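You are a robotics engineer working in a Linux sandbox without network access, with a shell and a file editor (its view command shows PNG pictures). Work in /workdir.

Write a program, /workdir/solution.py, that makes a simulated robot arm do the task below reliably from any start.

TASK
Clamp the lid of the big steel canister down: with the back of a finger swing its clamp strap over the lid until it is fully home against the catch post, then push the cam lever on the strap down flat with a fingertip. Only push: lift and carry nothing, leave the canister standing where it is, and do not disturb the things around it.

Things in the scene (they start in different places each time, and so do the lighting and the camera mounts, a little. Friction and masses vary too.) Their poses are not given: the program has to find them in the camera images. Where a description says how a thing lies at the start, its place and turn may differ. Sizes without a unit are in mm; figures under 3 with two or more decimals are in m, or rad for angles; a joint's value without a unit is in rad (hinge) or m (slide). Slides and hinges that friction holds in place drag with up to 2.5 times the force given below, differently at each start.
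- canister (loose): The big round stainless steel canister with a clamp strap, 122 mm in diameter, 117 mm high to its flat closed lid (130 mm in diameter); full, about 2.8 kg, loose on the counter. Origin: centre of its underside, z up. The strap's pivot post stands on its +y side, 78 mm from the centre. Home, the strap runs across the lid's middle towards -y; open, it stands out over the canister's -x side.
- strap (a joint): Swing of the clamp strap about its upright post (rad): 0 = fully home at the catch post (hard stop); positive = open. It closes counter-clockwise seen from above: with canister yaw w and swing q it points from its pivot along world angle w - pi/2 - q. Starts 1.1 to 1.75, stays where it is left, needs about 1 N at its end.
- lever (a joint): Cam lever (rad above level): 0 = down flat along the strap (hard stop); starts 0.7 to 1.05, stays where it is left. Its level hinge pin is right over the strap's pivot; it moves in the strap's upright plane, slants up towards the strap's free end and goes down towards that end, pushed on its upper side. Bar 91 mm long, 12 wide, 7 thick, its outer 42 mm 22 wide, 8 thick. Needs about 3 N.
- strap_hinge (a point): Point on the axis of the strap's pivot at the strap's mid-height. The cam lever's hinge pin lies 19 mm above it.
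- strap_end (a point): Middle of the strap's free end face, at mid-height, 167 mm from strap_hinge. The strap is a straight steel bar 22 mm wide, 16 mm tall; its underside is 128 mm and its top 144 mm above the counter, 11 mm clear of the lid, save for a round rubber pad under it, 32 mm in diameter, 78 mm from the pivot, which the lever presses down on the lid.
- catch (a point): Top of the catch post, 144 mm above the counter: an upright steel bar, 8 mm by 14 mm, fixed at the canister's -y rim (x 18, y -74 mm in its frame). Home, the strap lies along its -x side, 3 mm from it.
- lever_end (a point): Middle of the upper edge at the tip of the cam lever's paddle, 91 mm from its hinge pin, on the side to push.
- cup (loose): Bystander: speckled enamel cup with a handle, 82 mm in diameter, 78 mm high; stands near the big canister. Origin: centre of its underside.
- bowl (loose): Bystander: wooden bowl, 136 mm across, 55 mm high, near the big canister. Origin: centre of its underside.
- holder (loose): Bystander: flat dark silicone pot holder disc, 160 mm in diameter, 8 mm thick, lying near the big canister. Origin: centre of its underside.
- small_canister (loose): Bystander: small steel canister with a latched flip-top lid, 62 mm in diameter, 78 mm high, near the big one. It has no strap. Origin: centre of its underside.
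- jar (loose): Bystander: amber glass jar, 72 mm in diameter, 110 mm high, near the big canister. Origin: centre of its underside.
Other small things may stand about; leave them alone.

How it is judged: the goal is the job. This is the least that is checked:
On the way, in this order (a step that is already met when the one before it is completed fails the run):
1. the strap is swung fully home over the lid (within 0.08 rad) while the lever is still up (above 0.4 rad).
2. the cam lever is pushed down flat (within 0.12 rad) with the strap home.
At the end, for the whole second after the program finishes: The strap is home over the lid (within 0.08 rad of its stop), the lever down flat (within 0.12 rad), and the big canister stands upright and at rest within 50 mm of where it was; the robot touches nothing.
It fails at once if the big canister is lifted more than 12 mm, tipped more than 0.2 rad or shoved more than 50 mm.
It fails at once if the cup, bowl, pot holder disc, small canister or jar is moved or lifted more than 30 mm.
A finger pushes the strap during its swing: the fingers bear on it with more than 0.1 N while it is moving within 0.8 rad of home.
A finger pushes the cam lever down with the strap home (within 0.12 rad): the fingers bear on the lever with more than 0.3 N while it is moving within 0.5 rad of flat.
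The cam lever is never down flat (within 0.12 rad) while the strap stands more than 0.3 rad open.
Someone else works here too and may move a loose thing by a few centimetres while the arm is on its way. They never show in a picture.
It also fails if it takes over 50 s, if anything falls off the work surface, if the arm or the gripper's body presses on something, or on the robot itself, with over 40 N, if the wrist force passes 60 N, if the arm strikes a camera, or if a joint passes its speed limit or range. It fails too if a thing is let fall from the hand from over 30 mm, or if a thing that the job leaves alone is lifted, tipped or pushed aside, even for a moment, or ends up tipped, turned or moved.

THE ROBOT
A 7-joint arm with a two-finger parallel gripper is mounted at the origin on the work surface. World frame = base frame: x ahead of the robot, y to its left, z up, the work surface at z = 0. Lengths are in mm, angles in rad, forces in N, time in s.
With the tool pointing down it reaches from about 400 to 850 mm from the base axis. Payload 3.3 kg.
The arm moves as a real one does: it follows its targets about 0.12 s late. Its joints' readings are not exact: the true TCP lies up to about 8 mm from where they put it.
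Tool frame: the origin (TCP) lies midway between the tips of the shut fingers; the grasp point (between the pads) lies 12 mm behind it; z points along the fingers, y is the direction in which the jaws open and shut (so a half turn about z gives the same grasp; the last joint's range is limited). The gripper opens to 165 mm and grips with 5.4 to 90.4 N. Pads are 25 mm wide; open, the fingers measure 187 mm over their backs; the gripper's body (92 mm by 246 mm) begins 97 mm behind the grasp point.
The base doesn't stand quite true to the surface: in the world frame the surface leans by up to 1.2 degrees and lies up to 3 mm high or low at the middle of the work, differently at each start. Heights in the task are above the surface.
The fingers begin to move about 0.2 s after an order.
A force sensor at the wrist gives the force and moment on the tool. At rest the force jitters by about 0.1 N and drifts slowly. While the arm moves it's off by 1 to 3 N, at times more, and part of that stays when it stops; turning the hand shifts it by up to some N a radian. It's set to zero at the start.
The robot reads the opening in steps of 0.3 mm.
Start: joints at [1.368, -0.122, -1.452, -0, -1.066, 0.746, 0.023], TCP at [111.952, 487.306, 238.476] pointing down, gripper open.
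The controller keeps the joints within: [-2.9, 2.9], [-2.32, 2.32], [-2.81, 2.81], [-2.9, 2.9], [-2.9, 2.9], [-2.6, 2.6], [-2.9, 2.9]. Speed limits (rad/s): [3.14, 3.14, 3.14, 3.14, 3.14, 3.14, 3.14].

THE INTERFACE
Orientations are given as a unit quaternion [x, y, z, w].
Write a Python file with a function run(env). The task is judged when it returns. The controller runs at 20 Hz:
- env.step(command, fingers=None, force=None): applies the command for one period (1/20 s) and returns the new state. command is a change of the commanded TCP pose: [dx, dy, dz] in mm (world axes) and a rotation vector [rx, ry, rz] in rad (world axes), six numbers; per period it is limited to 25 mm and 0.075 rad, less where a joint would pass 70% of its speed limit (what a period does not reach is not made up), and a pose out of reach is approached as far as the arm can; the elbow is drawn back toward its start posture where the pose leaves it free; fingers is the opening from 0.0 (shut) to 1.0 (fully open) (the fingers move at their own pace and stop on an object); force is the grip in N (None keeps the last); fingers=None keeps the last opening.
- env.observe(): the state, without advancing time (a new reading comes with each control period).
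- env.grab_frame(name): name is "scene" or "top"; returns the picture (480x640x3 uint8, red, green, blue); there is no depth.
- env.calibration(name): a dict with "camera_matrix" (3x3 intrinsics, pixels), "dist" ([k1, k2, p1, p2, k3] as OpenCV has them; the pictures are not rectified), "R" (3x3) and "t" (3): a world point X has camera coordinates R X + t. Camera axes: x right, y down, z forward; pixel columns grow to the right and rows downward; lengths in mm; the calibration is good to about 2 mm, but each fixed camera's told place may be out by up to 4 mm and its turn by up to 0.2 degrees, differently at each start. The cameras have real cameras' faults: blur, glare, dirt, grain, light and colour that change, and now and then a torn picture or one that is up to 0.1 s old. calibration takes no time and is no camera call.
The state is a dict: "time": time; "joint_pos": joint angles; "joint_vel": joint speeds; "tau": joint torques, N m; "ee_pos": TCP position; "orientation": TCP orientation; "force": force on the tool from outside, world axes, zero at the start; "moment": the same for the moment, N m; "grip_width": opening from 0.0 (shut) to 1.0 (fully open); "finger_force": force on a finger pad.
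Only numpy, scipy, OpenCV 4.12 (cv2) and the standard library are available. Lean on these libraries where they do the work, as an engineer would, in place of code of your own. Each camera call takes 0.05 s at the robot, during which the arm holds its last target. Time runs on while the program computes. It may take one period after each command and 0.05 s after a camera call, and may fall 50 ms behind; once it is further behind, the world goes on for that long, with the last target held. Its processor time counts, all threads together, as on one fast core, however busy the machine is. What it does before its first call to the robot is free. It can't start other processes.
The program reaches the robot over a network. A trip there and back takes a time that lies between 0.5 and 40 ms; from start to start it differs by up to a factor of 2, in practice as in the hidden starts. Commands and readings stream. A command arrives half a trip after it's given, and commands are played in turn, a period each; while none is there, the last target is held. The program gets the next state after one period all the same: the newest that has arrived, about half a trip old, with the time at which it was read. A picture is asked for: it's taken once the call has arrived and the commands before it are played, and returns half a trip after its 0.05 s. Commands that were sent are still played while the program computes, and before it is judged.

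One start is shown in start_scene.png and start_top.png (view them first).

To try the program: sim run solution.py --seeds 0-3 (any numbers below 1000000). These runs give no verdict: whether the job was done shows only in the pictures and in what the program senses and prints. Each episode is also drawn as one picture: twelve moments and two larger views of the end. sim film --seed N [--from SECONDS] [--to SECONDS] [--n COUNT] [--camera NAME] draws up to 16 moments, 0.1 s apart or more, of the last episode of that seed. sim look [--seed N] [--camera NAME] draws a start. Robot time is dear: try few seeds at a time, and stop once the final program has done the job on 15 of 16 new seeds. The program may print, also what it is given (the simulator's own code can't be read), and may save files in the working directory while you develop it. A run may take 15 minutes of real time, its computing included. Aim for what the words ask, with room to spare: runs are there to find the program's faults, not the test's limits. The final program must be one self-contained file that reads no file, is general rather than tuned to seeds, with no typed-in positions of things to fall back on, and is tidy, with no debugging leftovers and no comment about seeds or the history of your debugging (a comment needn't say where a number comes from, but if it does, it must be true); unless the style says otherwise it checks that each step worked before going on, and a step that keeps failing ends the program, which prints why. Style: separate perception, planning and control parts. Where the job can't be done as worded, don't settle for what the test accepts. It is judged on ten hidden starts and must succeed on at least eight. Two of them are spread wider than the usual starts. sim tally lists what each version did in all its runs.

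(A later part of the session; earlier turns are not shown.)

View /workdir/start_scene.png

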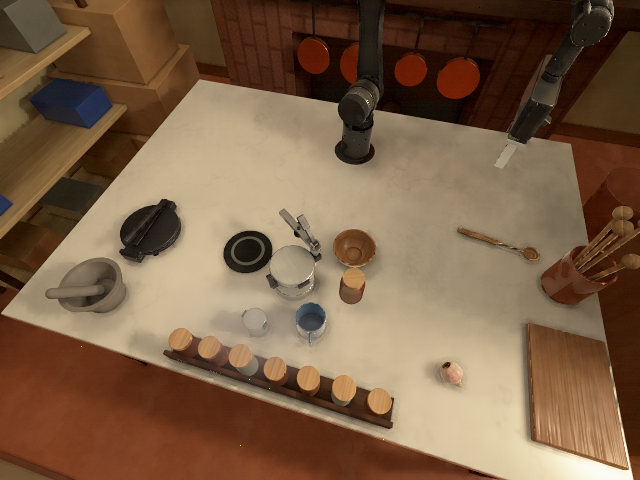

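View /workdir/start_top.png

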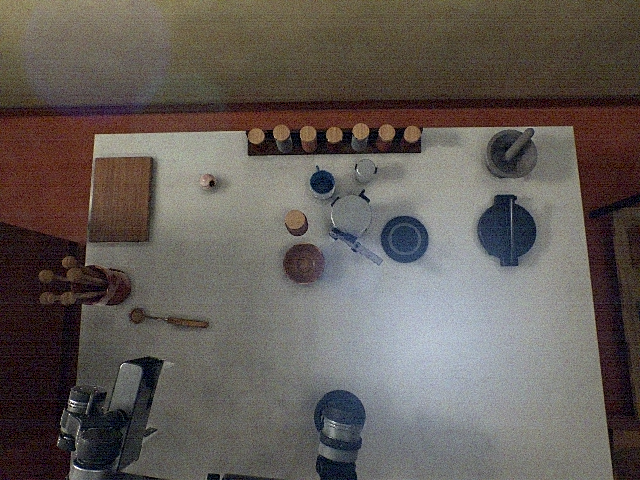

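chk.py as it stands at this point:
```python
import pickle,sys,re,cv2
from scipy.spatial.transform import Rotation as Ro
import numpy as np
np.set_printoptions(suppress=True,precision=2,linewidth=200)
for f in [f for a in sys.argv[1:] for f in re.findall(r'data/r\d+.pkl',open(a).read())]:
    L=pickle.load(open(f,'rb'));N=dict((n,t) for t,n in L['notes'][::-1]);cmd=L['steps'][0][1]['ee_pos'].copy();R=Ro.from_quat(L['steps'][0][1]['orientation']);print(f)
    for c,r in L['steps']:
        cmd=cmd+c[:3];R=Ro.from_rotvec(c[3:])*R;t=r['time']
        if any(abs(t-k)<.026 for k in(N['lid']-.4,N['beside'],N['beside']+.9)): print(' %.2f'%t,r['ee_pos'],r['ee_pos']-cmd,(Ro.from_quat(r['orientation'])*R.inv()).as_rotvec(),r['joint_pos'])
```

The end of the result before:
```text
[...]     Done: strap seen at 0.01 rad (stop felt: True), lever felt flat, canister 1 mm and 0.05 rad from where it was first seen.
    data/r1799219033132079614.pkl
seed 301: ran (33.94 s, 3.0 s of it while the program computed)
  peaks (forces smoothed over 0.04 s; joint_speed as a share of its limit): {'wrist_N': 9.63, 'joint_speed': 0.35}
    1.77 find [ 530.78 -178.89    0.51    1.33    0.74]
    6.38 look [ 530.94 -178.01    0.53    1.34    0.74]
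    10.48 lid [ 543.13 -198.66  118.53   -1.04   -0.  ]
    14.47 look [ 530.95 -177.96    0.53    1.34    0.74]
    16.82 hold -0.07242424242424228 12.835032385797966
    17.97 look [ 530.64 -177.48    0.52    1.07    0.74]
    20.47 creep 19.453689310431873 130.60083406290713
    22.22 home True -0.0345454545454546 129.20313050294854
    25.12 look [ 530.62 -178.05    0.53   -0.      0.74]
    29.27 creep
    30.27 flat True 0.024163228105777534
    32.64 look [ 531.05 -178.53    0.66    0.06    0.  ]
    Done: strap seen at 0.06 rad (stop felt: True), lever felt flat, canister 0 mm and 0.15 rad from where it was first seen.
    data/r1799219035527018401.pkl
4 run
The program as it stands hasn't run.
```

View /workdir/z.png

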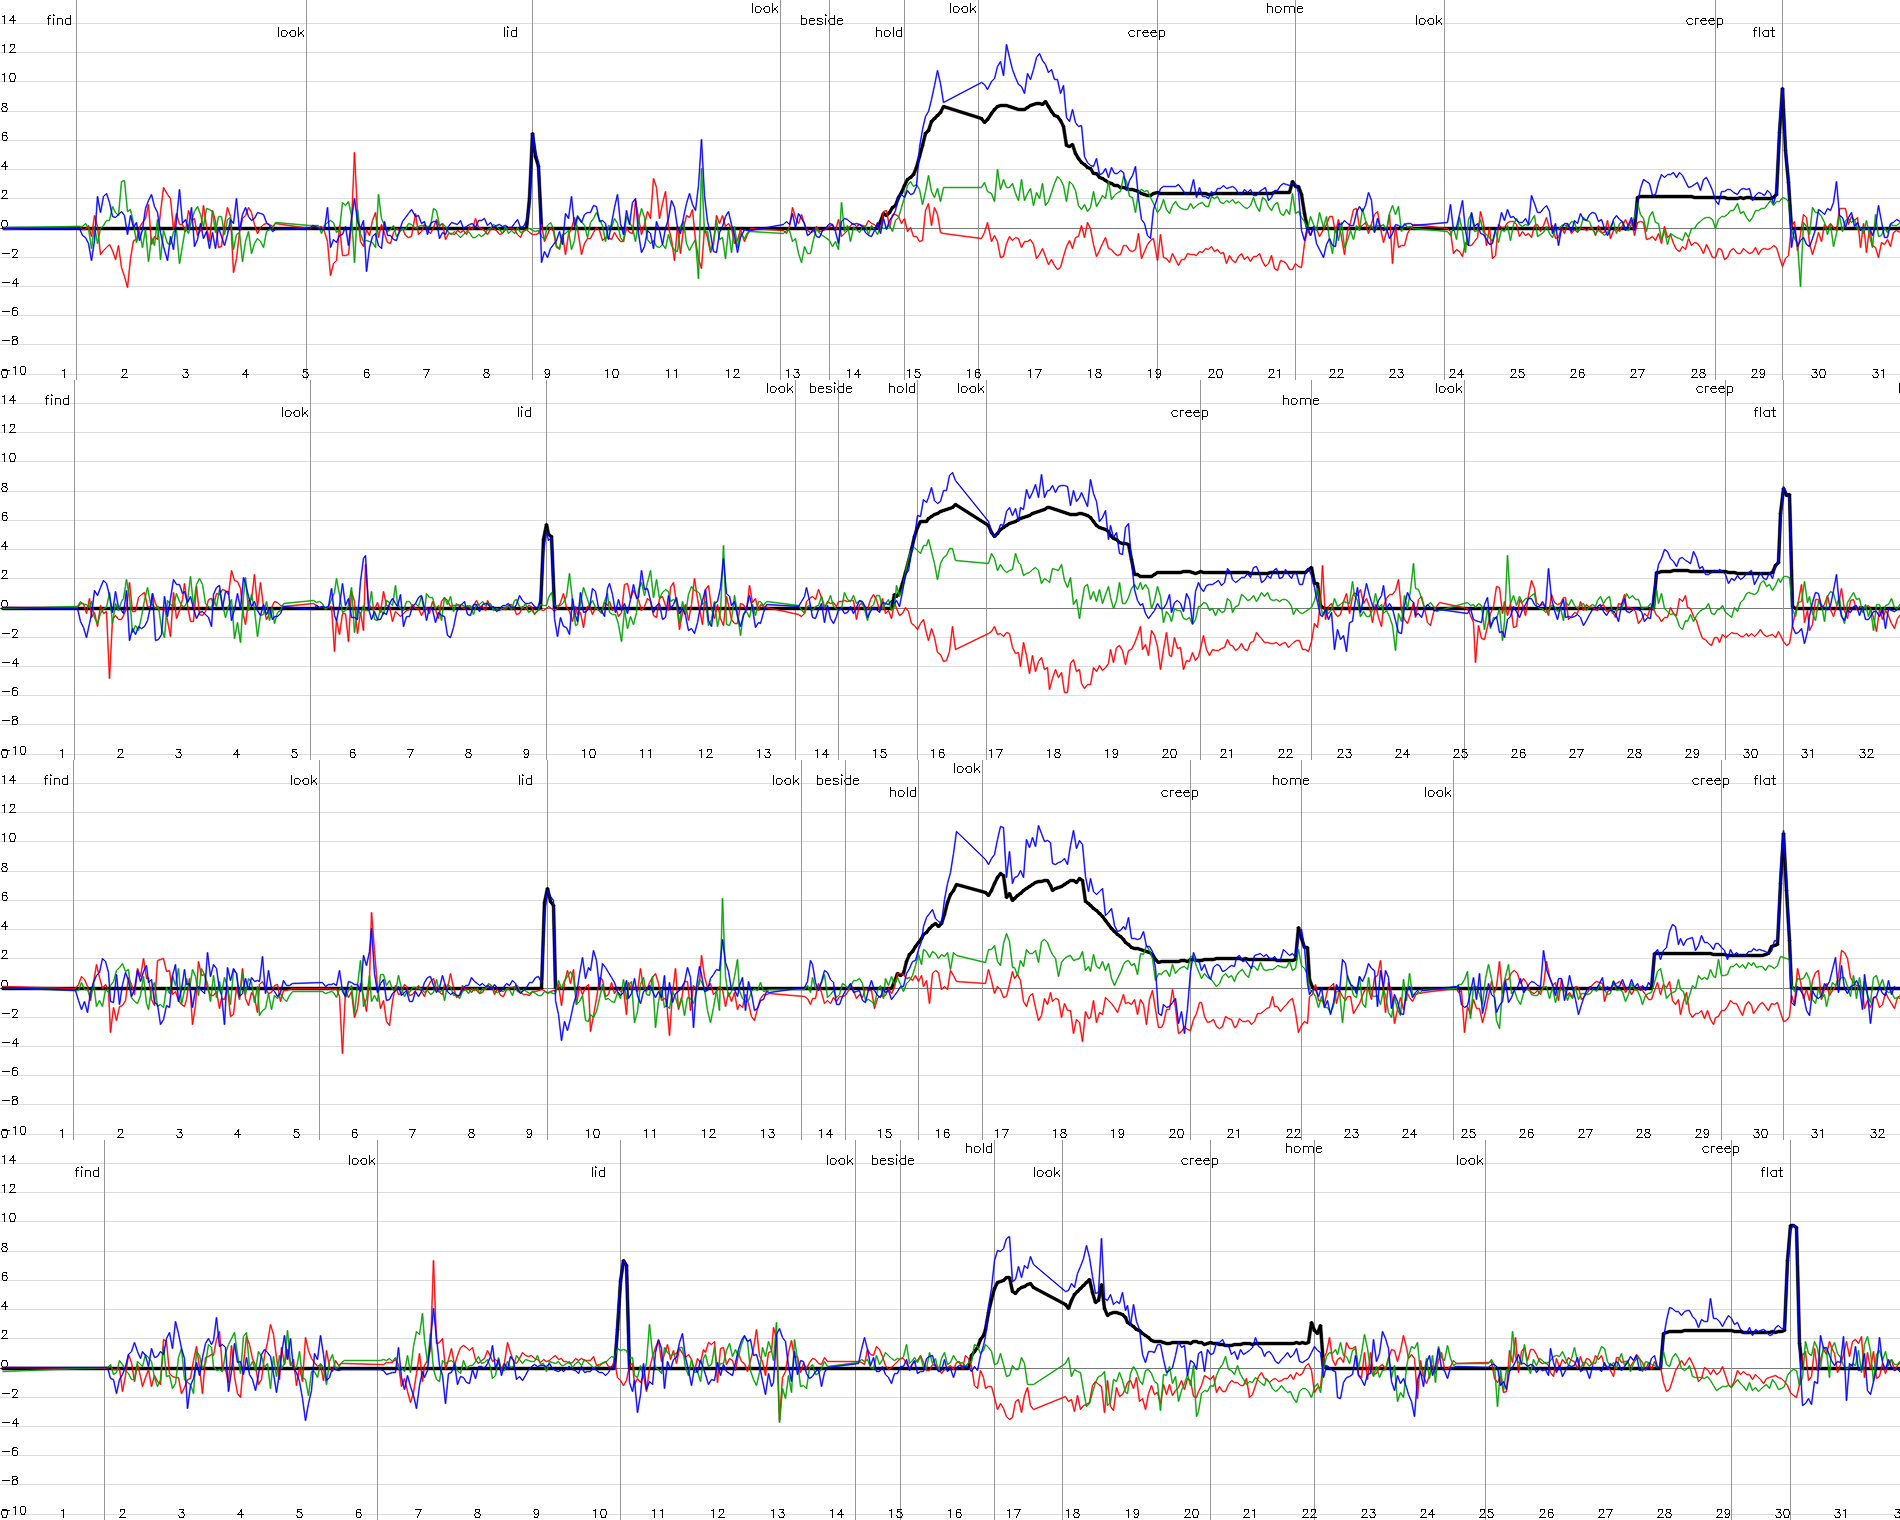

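```bash
cd /workdir; python3 - <<'E'
import re,pickle,cv2,numpy as np
f=re.findall(r'data/r\d+.pkl',open('out_312,102,300,301.txt').read())[3];L=pickle.load(open(f,'rb'));F=L['frames']
g=[cv2.cvtColor(np.mean([x[2] for x in fr],0).astype(np.float32),cv2.COLOR_RGB2GRAY)[195:285,220:330] for fr in (F[:3],F[-6:-3],F[-3:])]
g=[x/np.median(x)*170 for x in g]
cv2.imwrite('z.png',np.hstack([cv2.resize(np.clip(np.dstack([a,a,b]),0,255).astype(np.uint8),None,fx=8,fy=8,interpolation=cv2.INTER_CUBIC) for a,b in((g[0],g[2]),(g[1],g[2]))]))
E
sed -n '/--- planning/,$p' solution.py; sed -n 28,42p solution.py
```

View /workdir/z.png

```text
# ---------------------------------------------------------------- planning
# A hand pose is (x, y, z, heading, lean). The fingers are shut; z is the height of their tips
# above the counter. Heading is the world angle of the pads' width and runs along the strap,
# so that the back of a finger faces the strap's side. Lean tips that back towards the counter.

FINGER_HALF_WIDTH, FINGER_THICKNESS = 12.5, 11.0
TRAVEL_Z = 280.0            # clears the raised lever
HOVER_Z = 172.0             # clears the strap and the catch post
PROBE_RADIUS = 102.0        # the lid is touched on the strap's home line, this far from the pivot
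LOOK_SETBACK, MIN_REACH = 130.0, 400.0

# A stiff strap pushed level would drag the canister over the counter. So the finger leans on the
# strap's upper edge and its load adds to the canister's grip. It comes upright near home, where
# the push twists the canister least and the stop has to be felt.
PUSH_RADIUS, MIN_PUSH_RADIUS = 132.0, 112.0
PUSH_SKEW = 0.15            # turns the finger so that the inner side of its back always bears
PUSH_GAP = 0.17             # swing left between finger and strap on the way down
PUSH_LEAN, LEAN_SWINGS = 0.61, (0.13, 0.95)             # the lean fades out over these swings
# Depth is how far the fingertip reaches past the strap's upper edge. Its limits keep the tip
# above the lid and every bystander, and leave it room to go on sinking right up to the stop.
START_DEPTH, MIN_DEPTH = 9.0, 6.0
MAX_DEPTH = ((-0.17, 0.4, 1.9), (21.5, 17.5, 16.0))     # (strap swings, depths)

# On the lever the fingertip creeps towards the hinge, so that friction turns its push downwards,
# and drifts towards the catch, which keeps the strap on its stop.
PRESS_GAP = 0.22            # angle left between fingertip and lever on the way down
PRESS_RADII = ((0.5, 1.05), (77.0, 83.0))               # (lever angles, distances from the pin)
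PRESS_DRIFT = ((0.0, 1.05), (3.0, -1.0))                # (lever angles, offsets to the catch)


def hand_axes(pose):
    """Rotation whose x runs along the pads' width, y out of the pushing back and z up the fingers."""
    return Rotation.from_euler("ZX", [pose[3], -pose[4]])


def strap_pose(canister, swing, along, across, z):
    """Upright hand pose over a point of the strap's frame; `across` is positive to the catch."""
    heading = canister.yaw - np.pi / 2 - swing
    c, s = np.cos(heading), np.sin(heading)
    return np.array([canister.x - PIVOT_OFFSET * np.sin(canister.yaw) + along * c - across * s,
                     canister.y + PIVOT_OFFSET * np.cos(canister.yaw) + along * s + across * c,
                     z, heading, 0.0])


def at_height(pose, z):
    return np.array([*pose[:2], z, *pose[3:]])


def shifted(pose, offset):
    """The pose moved by an offset given in the hand's axes."""
    return np.append(pose[:3] + hand_axes(pose).apply(offset), pose[3:])


def probe_pose(canister, z):
    return strap_pose(canister, 0.0, PROBE_RADIUS, 0.0, z)


def push_pose(canister, swing, radius, depth, drop):
    """The back of a finger lies against the strap standing at `swing`.

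    `drop` lowers the leaning hand, whose height is less sure than the upright one's.
    """
    leaning = np.sin(np.interp(swing, LEAN_SWINGS, (0, np.pi / 2))) ** 2
    edge = strap_pose(canister, swing, radius, -STRAP_HALF_WIDTH, STRAP_TOP - leaning * drop)
    edge[3:] += -PUSH_SKEW, leaning * PUSH_LEAN
    return shifted(edge, [FINGER_HALF_WIDTH, -FINGER_THICKNESS, -depth])


def push_start(canister, drop):
    return push_pose(canister, canister.swing + PUSH_GAP, PUSH_RADIUS, START_DEPTH, drop)


def press_pose(canister, lever):
    """The fingertip's outer edge lies on the paddle standing at `lever`."""
    radius = np.interp(lever, *PRESS_RADII)
    across = np.interp(lever, *PRESS_DRIFT)
    c, s = np.cos(lever), np.sin(lever)
    return strap_pose(canister, 0.0, radius * c - LEVER_HALF_THICKNESS * s - FINGER_HALF_WIDTH,
                      across, LEVER_PIN_Z + radius * s + LEVER_HALF_THICKNESS * c)


def press_path(canister, end):
    """Down the lever's arc to `end`, starting clear of the highest that it may stand."""
    start = max(canister.lever, LEVER_HIGHEST) + PRESS_GAP
    return [press_pose(canister, lever) for lever in np.linspace(start, end, 30)]


def look_pose(canister):
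    """Set back towards the base, out of the scene camera's view of the canister."""
    pose = probe_pose(canister, TRAVEL_Z)
    reach = np.hypot(*pose[:2])
    pose[:2] *= max(reach - LOOK_SETBACK, MIN_REACH) / reach
    return pose


def route(start, goal):
    """Up to travel height, round the base rather than past it, and down to the goal."""
    ends = [(np.hypot(x, y), np.arctan2(y, x), heading, lean) for x, y, _, heading, lean in (start, goal)]
    return [np.array([reach * np.cos(bearing), reach * np.sin(bearing), TRAVEL_Z, heading, lean])
            for reach, bearing, heading, lean in np.linspace(*ends, 12)] + [goal]


def hand_twist(canister):
    """The half turns of the hand that keep the wrist nearest mid-range over the whole swing."""
    inward = np.arctan2(canister.y, canister.x) - np.pi
    mid_heading = canister.yaw - np.pi / 2 - canister.swing / 2 - PUSH_SKEW
    return np.pi * np.round((inward - mid_heading) / np.pi)


# ---------------------------------------------------------------- control
# Contact is sensed by the pad force, which is far quieter than the wrist's. With the fingers
# shut it reads about half the force on them.

PERIOD = 0.05
ACCELERATION, TURN_RATE = 700.0, 1.2
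TRAVEL_SPEED, NEAR_SPEED, PUSH_SPEED, PRESS_SPEED = 280.0, 70.0, 50.0, 40.0
MEET_SPEED, TOUCH_SPEED = 20.0, 12.0
GRIP_FORCE = 40.0
WRIST_LIMIT = 22.0          # any move stops at this change of wrist force
PAD_TOUCH, PAD_CONTACT = 0.15, 0.6      # pad force of the lightest touch and of a firm one
SINK_GAIN = 5.0             # mm/s that the finger sinks per N of pad force lacking
SINK_FAST, SINK_SLOW = 10.0, 2.5        # limits on that, while taking hold and while swinging
LOAD_TIME = 0.4
WRIST_LEVER = 0.23          # m from the wrist sensor to the fingertips
INWARD_SHARE = 0.7          # least friction wanted towards the pivot, per N of pad force
INWARD_GAIN, INWARD_RATE = 5.0, 10.0    # mm/s of creep per N of it lacking, and its limit


class Arm:
    """Streams hand poses to the robot, fingers shut, and watches the forces."""

    def __init__(self, env, twist):
        self.env, self.twist = env, twist
        self.state = env.observe()
        self.counter_z = 0.0    # the counter's height as the arm reads it
        self.sent, self.goal = self.reading(), self.pose()

    def reading(self):
        return np.array(self.state["ee_pos"]), Rotation.from_quat(self.state["orientation"])

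    def pose(self):
        """The measured hand pose; the tool's angle is unwrapped about the way to the base."""
        (x, y, z), rotation = self.reading()
        width, _, fingers = rotation.as_matrix().T
        inward = np.arctan2(y, x) - np.pi
        turn = (np.arctan2(width[1], width[0]) - inward + np.pi) % (2 * np.pi) - np.pi
        heading = inward + turn - self.twist
        lean = np.arcsin(fingers @ [np.sin(heading), -np.cos(heading), 0])
        return np.array([x, y, z - self.counter_z, heading, lean])

    def pad_force(self):
        return self.state["finger_force"]

    def inward_force(self):
        """The fingertips' push along the strap towards its pivot, read from the wrist moment."""
        return -hand_axes(self.goal).inv().apply(self.state["moment"])[1] / WRIST_LEVER

    def raise_counter(self, height):
        self.counter_z += height
        self.goal = at_height(self.goal, self.goal[2] - height)

    def command(self, pose):
        """Make `pose` the target for one period."""
        position = pose[:3] + [0, 0, self.counter_z]
        rotation = hand_axes(pose) * Rotation.from_euler("ZX", [self.twist, np.pi])
        change = np.append(position - self.sent[0], (rotation * self.sent[1].inv()).as_rotvec())
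        self.state = self.env.step(change, fingers=0.0, force=GRIP_FORCE)
        self.sent, self.goal = (position, rotation), pose

    def settle(self, periods=4):
        for _ in range(periods):
            self.command(self.goal)

    def resync(self):
        """Let the arm come to rest and count further commands from where it really is."""
        self.settle()
        self.sent, self.goal = self.reading(), self.pose()

    def track(self, pose_at, length, speed, stop, end_speed):
        """Command pose_at(0) to pose_at(length). True if stop() or the wrist force cut it short."""
        rest = np.array(self.state["force"])
        done, rate = 0.0, 0.0
        while done < length:
            braking = np.sqrt(end_speed ** 2 + ACCELERATION * (length - done))
            rate = min(speed, rate + ACCELERATION * PERIOD, braking)
            done = min(done + rate * PERIOD, length)
            self.command(pose_at(done))
            if stop() or np.linalg.norm(self.state["force"] - rest) > WRIST_LIMIT:
                self.command(self.pose())   # take back the target's lead over the arm
                return True
        return False

    def follow(self, waypoints, speed, stop=lambda: False, end_speed=0.0):
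        """Track straight lines through the waypoints."""
        path = np.vstack([self.goal, waypoints])
        steps = np.diff(path, axis=0)
        lengths = np.maximum(np.linalg.norm(steps[:, :3], axis=1),
                             np.linalg.norm(steps[:, 3:], axis=1) * speed / TURN_RATE)
        distance = np.append(0, np.cumsum(lengths))
        return self.track(lambda done: np.array([np.interp(done, distance, column) for column in path.T]),
                          distance[-1], speed, stop, end_speed)

    def pad_above(self, limit):
        return lambda: self.pad_force() > limit

    def pad_rise(self, rise, drag=0.0):
        """A stop test: the pad force has risen by `rise` above its recent level and `drag`."""
        forces = []

        def risen():
            forces.append(self.pad_force())
            return len(forces) > 4 and forces[-1] > max(np.median(forces[-16:-2]), drag) + rise

        return risen

    def arrived(self):
        error = self.pose() - self.goal
        return np.linalg.norm(error[:3]) < 6.0 and np.linalg.norm(error[3:]) < 0.04

    def move(self, waypoints, speed):
        """Move through free space. False if the hand met something or fell short."""
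        for _ in range(2):
            if self.follow(waypoints, speed, self.pad_above(PAD_CONTACT)):
                return False
            self.settle()
            if self.arrived():
                return True
            self.resync()   # the controller drops motion that is too fast for a joint: make it up
            waypoints, speed = waypoints[-1:], NEAR_SPEED
        return False


class StrapPush:
    """Carries the finger round the pivot while steering its friction to steady the canister.

    The finger sinks along itself to keep a set load, and creeps along the strap to keep its
    friction pointing at the pivot, which works against twisting the canister.
    """

    def __init__(self, arm, canister, load, drop):
        self.arm, self.canister, self.load, self.drop = arm, canister, load, drop
        self.swing, self.radius, self.depth = canister.swing + PUSH_GAP, PUSH_RADIUS, START_DEPTH
        self.free_reading = arm.inward_force()

    def pose_at(self, swing, sink_rate=SINK_SLOW):
        force = self.arm.pad_force()
        if force > PAD_TOUCH:
            self.depth += PERIOD * np.clip(SINK_GAIN * (self.load - force), -SINK_FAST, sink_rate)
            lacking = INWARD_SHARE * force - (self.arm.inward_force() - self.free_reading)
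            self.radius -= PERIOD * np.clip(INWARD_GAIN * lacking, 0, INWARD_RATE)
        self.radius = max(self.radius, MIN_PUSH_RADIUS)
        self.depth = np.clip(self.depth, MIN_DEPTH, np.interp(swing, *MAX_DEPTH))
        self.swing = swing
        return push_pose(self.canister, swing, self.radius, self.depth, self.drop)

    def advance(self, end, speed, stop):
        """Push on to the swing `end`. True if it was cut short."""
        start = self.swing
        return self.arm.track(lambda done: self.pose_at(start - done / PUSH_RADIUS),
                              (start - end) * PUSH_RADIUS, speed, stop, TOUCH_SPEED)

    def take_hold(self):
        """Creep up to the strap and build the load. False if the strap is not met."""
        touching = 0.0
        while touching < LOAD_TIME and self.arm.pad_force() < 0.7 * self.load:
            if self.swing < self.canister.swing - 1.5 * PUSH_GAP:
                return touching > 0
            self.arm.command(self.pose_at(self.swing - MEET_SPEED * PERIOD / PUSH_RADIUS, SINK_FAST))
            touching += PERIOD * (self.arm.pad_force() > PAD_TOUCH)
        return True


# ---------------------------------------------------------------- the job

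TRIES = 3
DEADLINE = 49.0             # no step is begun that would not be over by this time
PROBE_RANGE = 18.0          # how far the lid may be from its nominal height
IN_VIEW_SWING = 0.8         # nearer home, a hand beside the strap hides the canister
PUSH_LOADS = (3.8, 4.8)     # pad force kept on the strap: at first, and once the canister has slid
PUSH_DROPS = (3.0, 9.0)     # lowering of the leaning hand: at first, and once it has missed the strap
TRIAL_SWING = 0.22          # after this much swing the canister is checked for sliding
SLIDE_SEEN, TWIST_SEEN, SLIDE_LIMIT = 10.0, 0.15, 28.0
CREEP_SWING, OVERTRAVEL_SWING = 0.12, 0.17      # the strap's stop is felt for over this range
CREEP_LEVER, OVERTRAVEL_Z = 0.13, 6.0           # and the lever's over this
STRAP_STOP_RISE, LEVER_STOP_RISE = 0.1, 1.5     # rise of pad force that marks a hard stop
PAD_JAM = 9.0               # pad force that ends a stroke early
FLAT_HEIGHT = 4.0           # the lever's stop must be felt this near to its expected height
# The pictures give a joint's value to about 0.05 rad, so a stop that was felt counts as well.
HOME_SEEN = (0.035, 0.075, 0.11)        # seen swing that passes, the stop felt 0, 1 or 2 times running
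FLAT_SEEN = 0.05                        # seen lever angle that passes if the stop was not felt


class Job:
    """The steps of the task, each checked before the next."""

    def __init__(self, env):
        env.step(np.zeros(6), fingers=0.0, force=GRIP_FORCE)
        self.eyes = Perception(env)
        self.canister = self.first_seen = self.eyes.find()
        self.arm = Arm(env, hand_twist(self.canister))
        self.gauged, self.home_felt, self.flat_felt = False, 0, False
        self.strap_drag = self.lever_drag = 0.0     # pad force that moved each joint on an earlier try
        self.drop = PUSH_DROPS[0]
        self.slid = 0.0                             # how far pushing has been seen to slide the canister

    def look(self, **expected):
        self.canister = self.eyes.follow(self.canister, **expected)

    def go(self, pose):
        return self.arm.move(route(self.arm.goal, pose), TRAVEL_SPEED)

    def rise(self):
        self.arm.follow([at_height(self.arm.goal, TRAVEL_Z)], TRAVEL_SPEED, end_speed=NEAR_SPEED)

    def stand_back(self, **expected):
        self.rise()
        if not self.go(look_pose(self.canister)):
            raise StepFailed("the arm could not stand back to look")
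        self.look(**expected)

    def gauge_lid(self):
        """Touch the lid to learn the height of the counter as the arm reads it."""
        arm = self.arm
        self.stand_back()
        arm.resync()
        hover, above, below = (probe_pose(self.canister, z)
                               for z in (HOVER_Z, LID_Z + PROBE_RANGE, LID_Z - PROBE_RANGE))
        self.gauged = (self.go(hover) and arm.move([above], NEAR_SPEED)
                       and arm.follow([below], TOUCH_SPEED, arm.pad_above(PAD_CONTACT)))
        if self.gauged:
            arm.raise_counter(arm.goal[2] - LID_Z)
        self.rise()

    def get_beside_strap(self):
        """Lower the finger on the strap's open side, after a last look from just above."""
        for _ in range(TRIES):
            planned = push_start(self.canister, self.drop)
            if not self.go(at_height(planned, HOVER_Z)):
                return False
            if self.canister.swing > IN_VIEW_SWING:
                self.look()
            start = push_start(self.canister, self.drop)
            if np.linalg.norm(start[:2] - planned[:2]) < 25.0:
                return self.arm.move([at_height(start, HOVER_Z), start], NEAR_SPEED)
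        return False

    def strap_yields(self, push):
        """Push a little way and check that the strap moved and not the whole canister."""
        before = self.canister
        if not push.take_hold():
            self.drop = PUSH_DROPS[1]
            return False
        if push.advance(push.swing - TRIAL_SWING, PUSH_SPEED, self.arm.pad_above(PAD_JAM)):
            return False
        self.look(swing=push.swing)
        slide = displacement(before, self.canister)
        if slide < SLIDE_SEEN and abs(self.canister.yaw - before.yaw) < TWIST_SEEN:
            return True
        self.slid += slide
        return False

    def swing_strap(self):
        """Sweep the strap round with the back of a finger and ease it on to its stop."""
        arm, felt = self.arm, False
        if not self.get_beside_strap():
            self.stand_back()
            return
        push = StrapPush(arm, self.canister, PUSH_LOADS[int(self.slid > 0)], self.drop)
        yielded = self.canister.swing < IN_VIEW_SWING or self.strap_yields(push)
        if yielded and not push.advance(CREEP_SWING, PUSH_SPEED, arm.pad_above(PAD_JAM)):
            at_stop = arm.pad_rise(STRAP_STOP_RISE, self.strap_drag)
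            self.strap_drag = max(self.strap_drag, arm.pad_force())
            felt = push.advance(-OVERTRAVEL_SWING, TOUCH_SPEED, at_stop)
        self.home_felt = min(self.home_felt + 1, 2) if felt else 0
        arm.follow([shifted(arm.goal, [0, -8.0, 0])], NEAR_SPEED)
        self.rise()
        if self.slid > SLIDE_LIMIT:
            raise StepFailed("the canister slides before the strap gives")
        if felt:
            self.canister = self.canister._replace(swing=0.0)
        if yielded:
            self.stand_back(swing=0.0)

    def press_lever(self):
        """Carry the lever down its arc with the fingertips and ease it on to its stop."""
        arm = self.arm
        self.flat_felt = False
        path, flat = press_path(self.canister, CREEP_LEVER), press_pose(self.canister, 0.0)
        if (self.go(at_height(path[0], TRAVEL_Z)) and arm.move(path[:1], NEAR_SPEED)
                and not arm.follow(path, PRESS_SPEED, arm.pad_above(PAD_JAM), TOUCH_SPEED)):
            at_stop = arm.pad_rise(LEVER_STOP_RISE, self.lever_drag)
            self.lever_drag = max(self.lever_drag, arm.pad_force())
            stopped = arm.follow([flat, at_height(flat, flat[2] - OVERTRAVEL_Z)], TOUCH_SPEED, at_stop)
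            self.flat_felt = stopped and abs(arm.goal[2] - flat[2]) < FLAT_HEIGHT
        if self.flat_felt:      # nothing but the flat lever stops the fingertips at that height
            self.canister = self.canister._replace(lever=0.0)
            self.stand_back()
        else:
            self.stand_back(lever=0.0)

    def next_step(self):
        """The first step that has not yet worked, its rough duration and its failure; or None."""
        if not self.gauged:
            return self.gauge_lid, 8.0, "the lid was not felt where it was seen"
        if self.canister.swing > HOME_SEEN[self.home_felt]:
            return self.swing_strap, 9.0 + 3.0 * self.canister.swing, "the strap is not home"
        if self.canister.lever > FLAT_SEEN:
            return self.press_lever, 8.0, "the lever is not down flat"
        return None

    def carry_out(self):
        tries = Counter()
        for step, duration, failure in iter(self.next_step, None):
            if tries[step] == TRIES:
                raise StepFailed(f"{failure} after {TRIES} tries")
            if self.arm.state["time"] + duration > DEADLINE:
                raise StepFailed(f"{failure} and time has run out")
            tries[step] += 1
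            step()

    def summary(self):
        now, first = self.canister, self.first_seen
        return (f"strap seen at {now.swing:.2f} rad (stop felt: {self.home_felt > 0}), "
                f"lever {'felt' if self.flat_felt else 'seen'} flat, "
                f"canister {displacement(first, now):.0f} mm and "
                f"{now.yaw - first.yaw:.2f} rad from where it was first seen")


def run(env):
    try:
        job = Job(env)
        job.carry_out()
        print(f"Done: {job.summary()}.")
    except StepFailed as failure:
        print(f"Stopped: {failure}.")
    """A step did not work; the message says why."""


# ---------------------------------------------------------------- perception

SEARCH_X, SEARCH_Y, SEARCH_STEP = (300.0, 950.0), (-500.0, 500.0), 2.5
EDGE_CONTRAST = 0.5         # half an edge, as a share of the neighbourhood's typical slope
FAINTEST_EDGE = 0.004       # added to that, in log brightness per pixel
FIND_BELIEF = 0.17          # a first fit that scores less is not trusted
FOLLOW_BELIEFS = (0.17, 0.13, 0.1)      # likewise for later fits, on successive tries
MOVED_DOUBT = 0.03          # handicap of a fit that says the canister was moved
MAX_SHIFT = 90.0            # how far the canister may have been moved between two looks


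def segment(start, end, count, facing=(0, 0, 0)):
```

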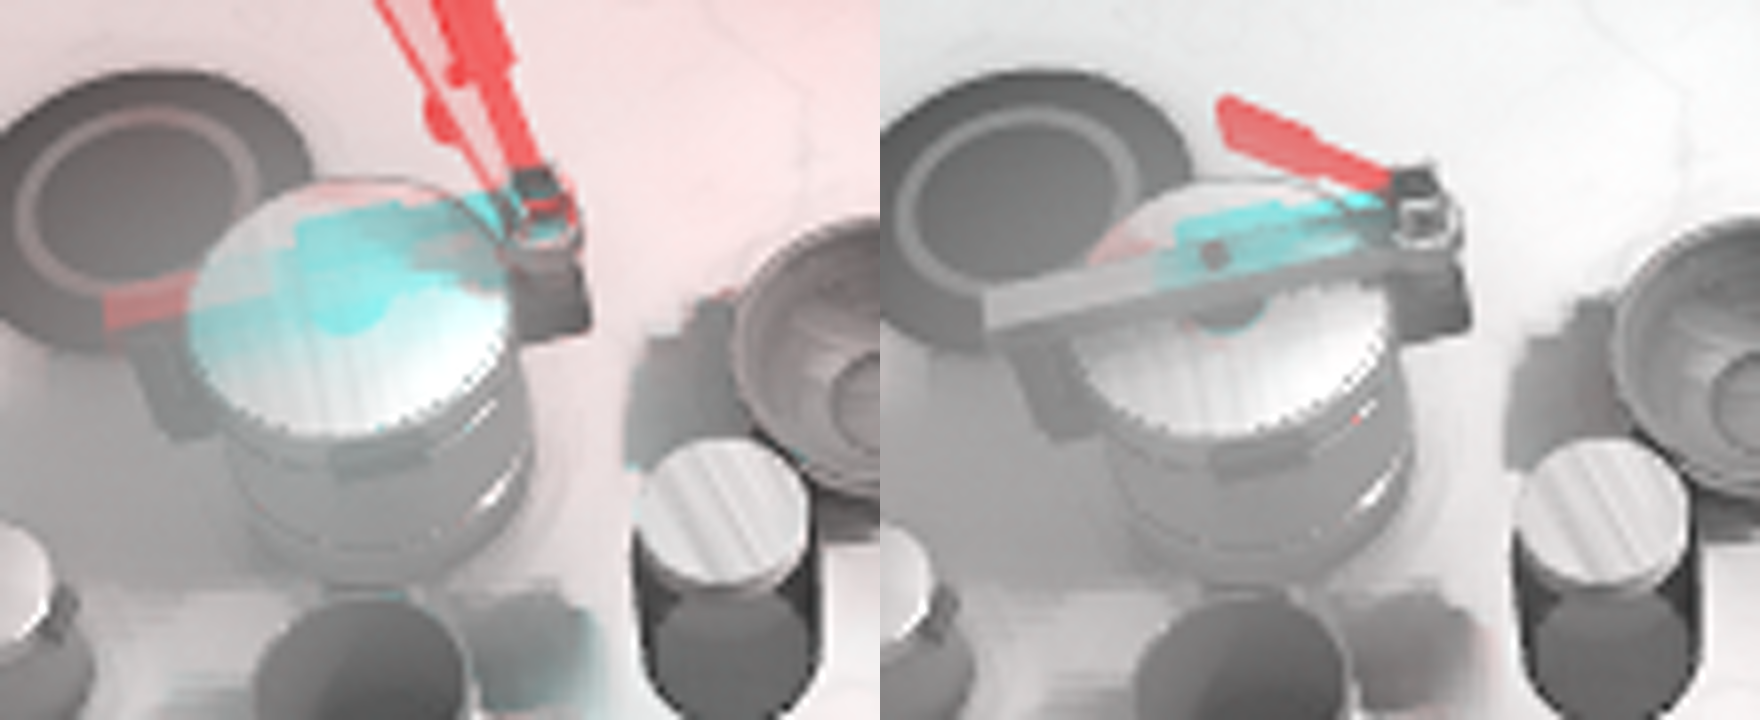

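```bash
cd /workdir; md5sum solution.py; sim run solution.py --seeds 400-407 | tee fin5.txt | grep -v -e printed -e drawn
```

```text
da59d7435979de72d38a89753b49d9d1  solution.py
seed 400: ran (33.22 s, 1.93 s of it while the program computed)
  peaks (forces smoothed over 0.04 s; joint_speed as a share of its limit): {'wrist_N': 10.14, 'joint_speed': 0.45}
    Done: strap seen at 0.00 rad (stop felt: True), lever felt flat, canister 1 mm and -0.00 rad from where it was first seen.
seed 401: ran (31.86 s, 1.96 s of it while the program computed)
  peaks (forces smoothed over 0.04 s; joint_speed as a share of its limit): {'wrist_N': 10.06, 'joint_speed': 0.34}
    Done: strap seen at 0.01 rad (stop felt: True), lever felt flat, canister 1 mm and 0.04 rad from where it was first seen.
seed 402: ran (32.79 s, 2.25 s of it while the program computed)
  peaks (forces smoothed over 0.04 s; joint_speed as a share of its limit): {'wrist_N': 11.22, 'joint_speed': 0.39}
    Done: strap seen at 0.02 rad (stop felt: True), lever felt flat, canister 1 mm and 0.01 rad from where it was first seen.
seed 403: ran (33.29 s, 1.92 s of it while the program computed)
  peaks (forces smoothed over 0.04 s; joint_speed as a share of its limit): {'wrist_N': 10.01, 'joint_speed': 0.4}
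    Done: strap seen at -0.02 rad (stop felt: True), lever felt flat, canister 2 mm and 0.01 rad from where it was first seen.
seed 404: ran (34.63 s, 2.39 s of it while the program computed)
  peaks (forces smoothed over 0.04 s; joint_speed as a share of its limit): {'wrist_N': 10.35, 'joint_speed': 0.41}
    Done: strap seen at 0.01 rad (stop felt: True), lever felt flat, canister 0 mm and 0.05 rad from where it was first seen.
seed 405: ran (33.04 s, 2.36 s of it while the program computed)
  peaks (forces smoothed over 0.04 s; joint_speed as a share of its limit): {'wrist_N': 14.66, 'joint_speed': 0.35}
    Done: strap seen at 0.06 rad (stop felt: True), lever felt flat, canister 0 mm and 0.11 rad from where it was first seen.
seed 406: ran (33.39 s, 2.1 s of it while the program computed)
  peaks (forces smoothed over 0.04 s; joint_speed as a share of its limit): {'wrist_N': 8.17, 'joint_speed': 0.38}
    Done: strap seen at 0.02 rad (stop felt: True), lever felt flat, canister 0 mm and 0.02 rad from where it was first seen.
seed 407: ran (32.18 s, 2.04 s of it while the program computed)
  peaks (forces smoothed over 0.04 s; joint_speed as a share of its limit): {'wrist_N': 11.13, 'joint_speed': 0.38}
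    Done: strap seen at 0.04 rad (stop felt: True), lever felt flat, canister 2 mm and 0.07 rad from where it was first seen.
8 run
```

```bash
cd /workdir; sim run solution.py --seeds 408-415 | tee fin6.txt | grep -v -e printed -e drawn; sim tally | tail -2; python3 - <<'E'
import re,cv2,numpy as np
fs=[m for a in('fin5.txt','fin6.txt') for m in re.findall(r'/workdir/pics/film_\d+_4\d\d.png',open(a).read())]
T=[]
for f in sorted(fs,key=lambda f:f[-7:]):
    im=cv2.imread(f);a=cv2.resize(im[:225,:300],(600,450),interpolation=cv2.INTER_CUBIC)[170:345,180:420];b=im[675:,600:][170:345,180:420]
    t=cv2.resize(np.hstack([a,b]),None,fx=1.4,fy=1.4,interpolation=cv2.INTER_CUBIC);cv2.putText(t,f[-7:-4],(5,20),0,.7,(0,0,255),2);T.append(t)
T+=[T[0]*0]*2
cv2.imwrite('z.png',np.vstack([np.hstack(T[i:i+3]) for i in range(0,18,3)]))
E
```

View /workdir/z.png

```text
seed 408: ran (32.46 s, 2.22 s of it while the program computed)
  peaks (forces smoothed over 0.04 s; joint_speed as a share of its limit): {'wrist_N': 8.84, 'joint_speed': 0.45}
    Done: strap seen at 0.01 rad (stop felt: True), lever felt flat, canister 1 mm and -0.01 rad from where it was first seen.
seed 409: ran (34.68 s, 2.33 s of it while the program computed)
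  peaks (forces smoothed over 0.04 s; joint_speed as a share of its limit): {'wrist_N': 11.77, 'joint_speed': 0.4}
    Done: strap seen at 0.03 rad (stop felt: True), lever felt flat, canister 0 mm and 0.01 rad from where it was first seen.
seed 410: ran (32.52 s, 2.18 s of it while the program computed)
  peaks (forces smoothed over 0.04 s; joint_speed as a share of its limit): {'wrist_N': 8.66, 'joint_speed': 0.37}
    Done: strap seen at 0.02 rad (stop felt: True), lever felt flat, canister 0 mm and 0.04 rad from where it was first seen.
seed 411: ran (33.82 s, 2.27 s of it while the program computed)
  peaks (forces smoothed over 0.04 s; joint_speed as a share of its limit): {'wrist_N': 9.6, 'joint_speed': 0.4}
    Done: strap seen at -0.01 rad (stop felt: True), lever felt flat, canister 1 mm and -0.03 rad from where it was first seen.
seed 412: ran (32.65 s, 2.08 s of it while the program computed)
  peaks (forces smoothed over 0.04 s; joint_speed as a share of its limit): {'wrist_N': 8.92, 'joint_speed': 0.35}
    Done: strap seen at -0.00 rad (stop felt: True), lever felt flat, canister 1 mm and 0.01 rad from where it was first seen.
seed 413: ran (33.82 s, 2.09 s of it while the program computed)
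  peaks (forces smoothed over 0.04 s; joint_speed as a share of its limit): {'wrist_N': 10.59, 'joint_speed': 0.41}
    Done: strap seen at 0.02 rad (stop felt: True), lever felt flat, canister 1 mm and 0.05 rad from where it was first seen.
seed 414: ran (33.22 s, 2.38 s of it while the program computed)
  peaks (forces smoothed over 0.04 s; joint_speed as a share of its limit): {'wrist_N': 10.63, 'joint_speed': 0.39}
    Done: strap seen at 0.01 rad (stop felt: True), lever felt flat, canister 0 mm and 0.02 rad from where it was first seen.
seed 415: ran (32.74 s, 1.99 s of it while the program computed)
  peaks (forces smoothed over 0.04 s; joint_speed as a share of its limit): {'wrist_N': 7.94, 'joint_speed': 0.4}
    Done: strap seen at 0.01 rad (stop felt: True), lever felt flat, canister 1 mm and 0.01 rad from where it was first seen.
8 run
version 20, dev.py: 4 runs, on seeds 102,300-301,312; peak wrist force 12 N, highest fall 0 mm, largest shift of a thing to be left alone 1 mm
version 21, solution.py as it stands: 16 runs, on seeds 400-415; peak wrist force 15 N, highest fall 0 mm, largest shift of a thing to be left alone 1 mm
```

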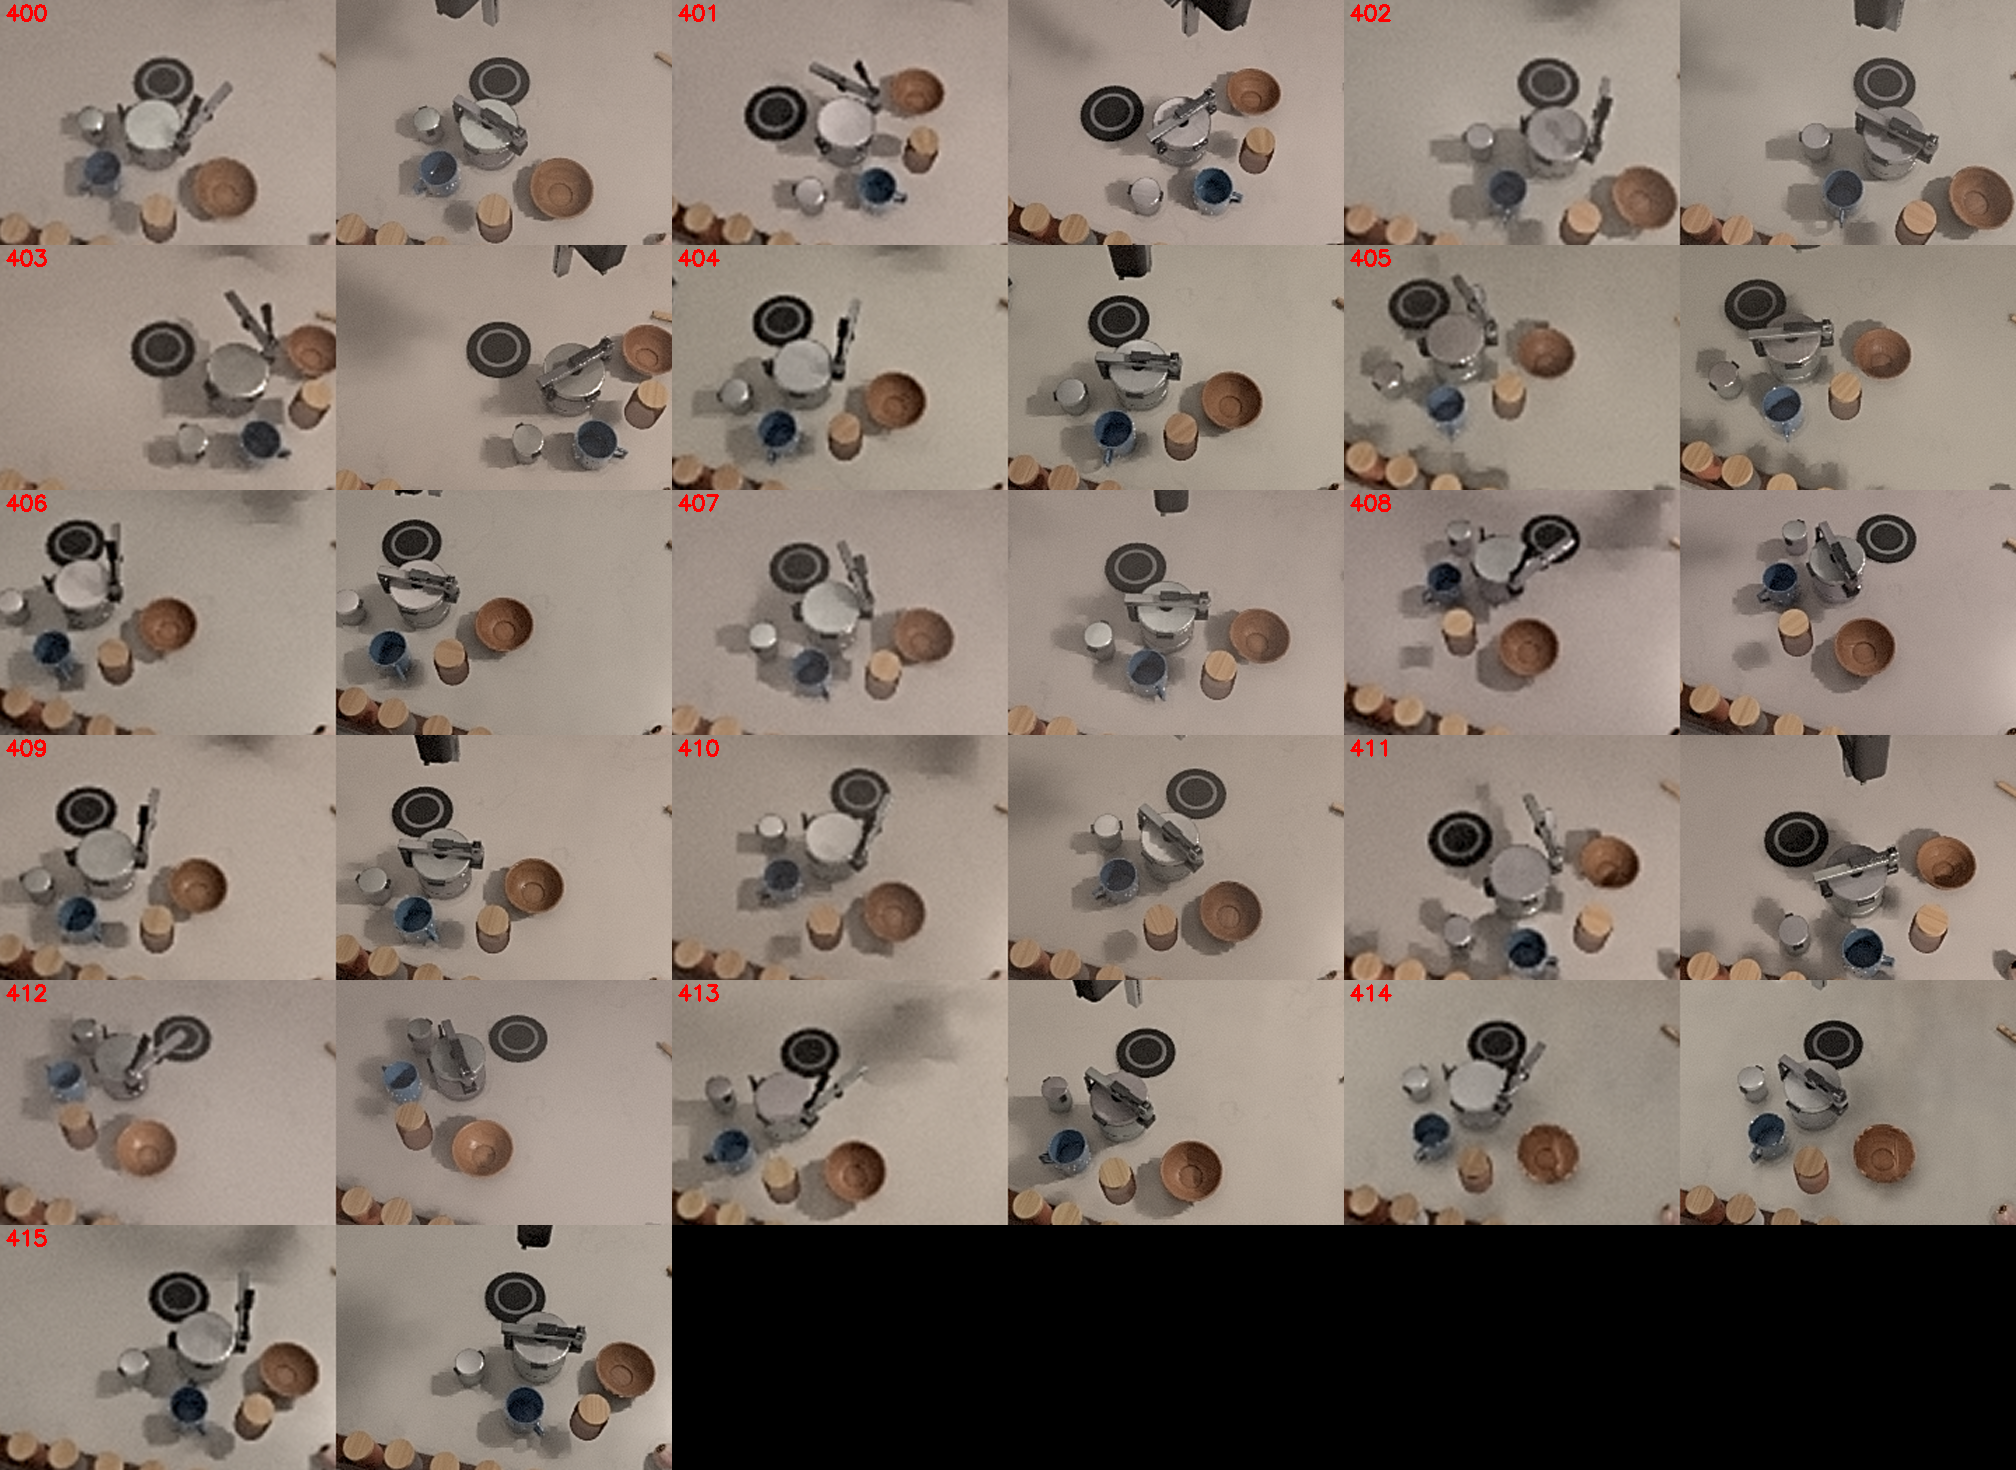

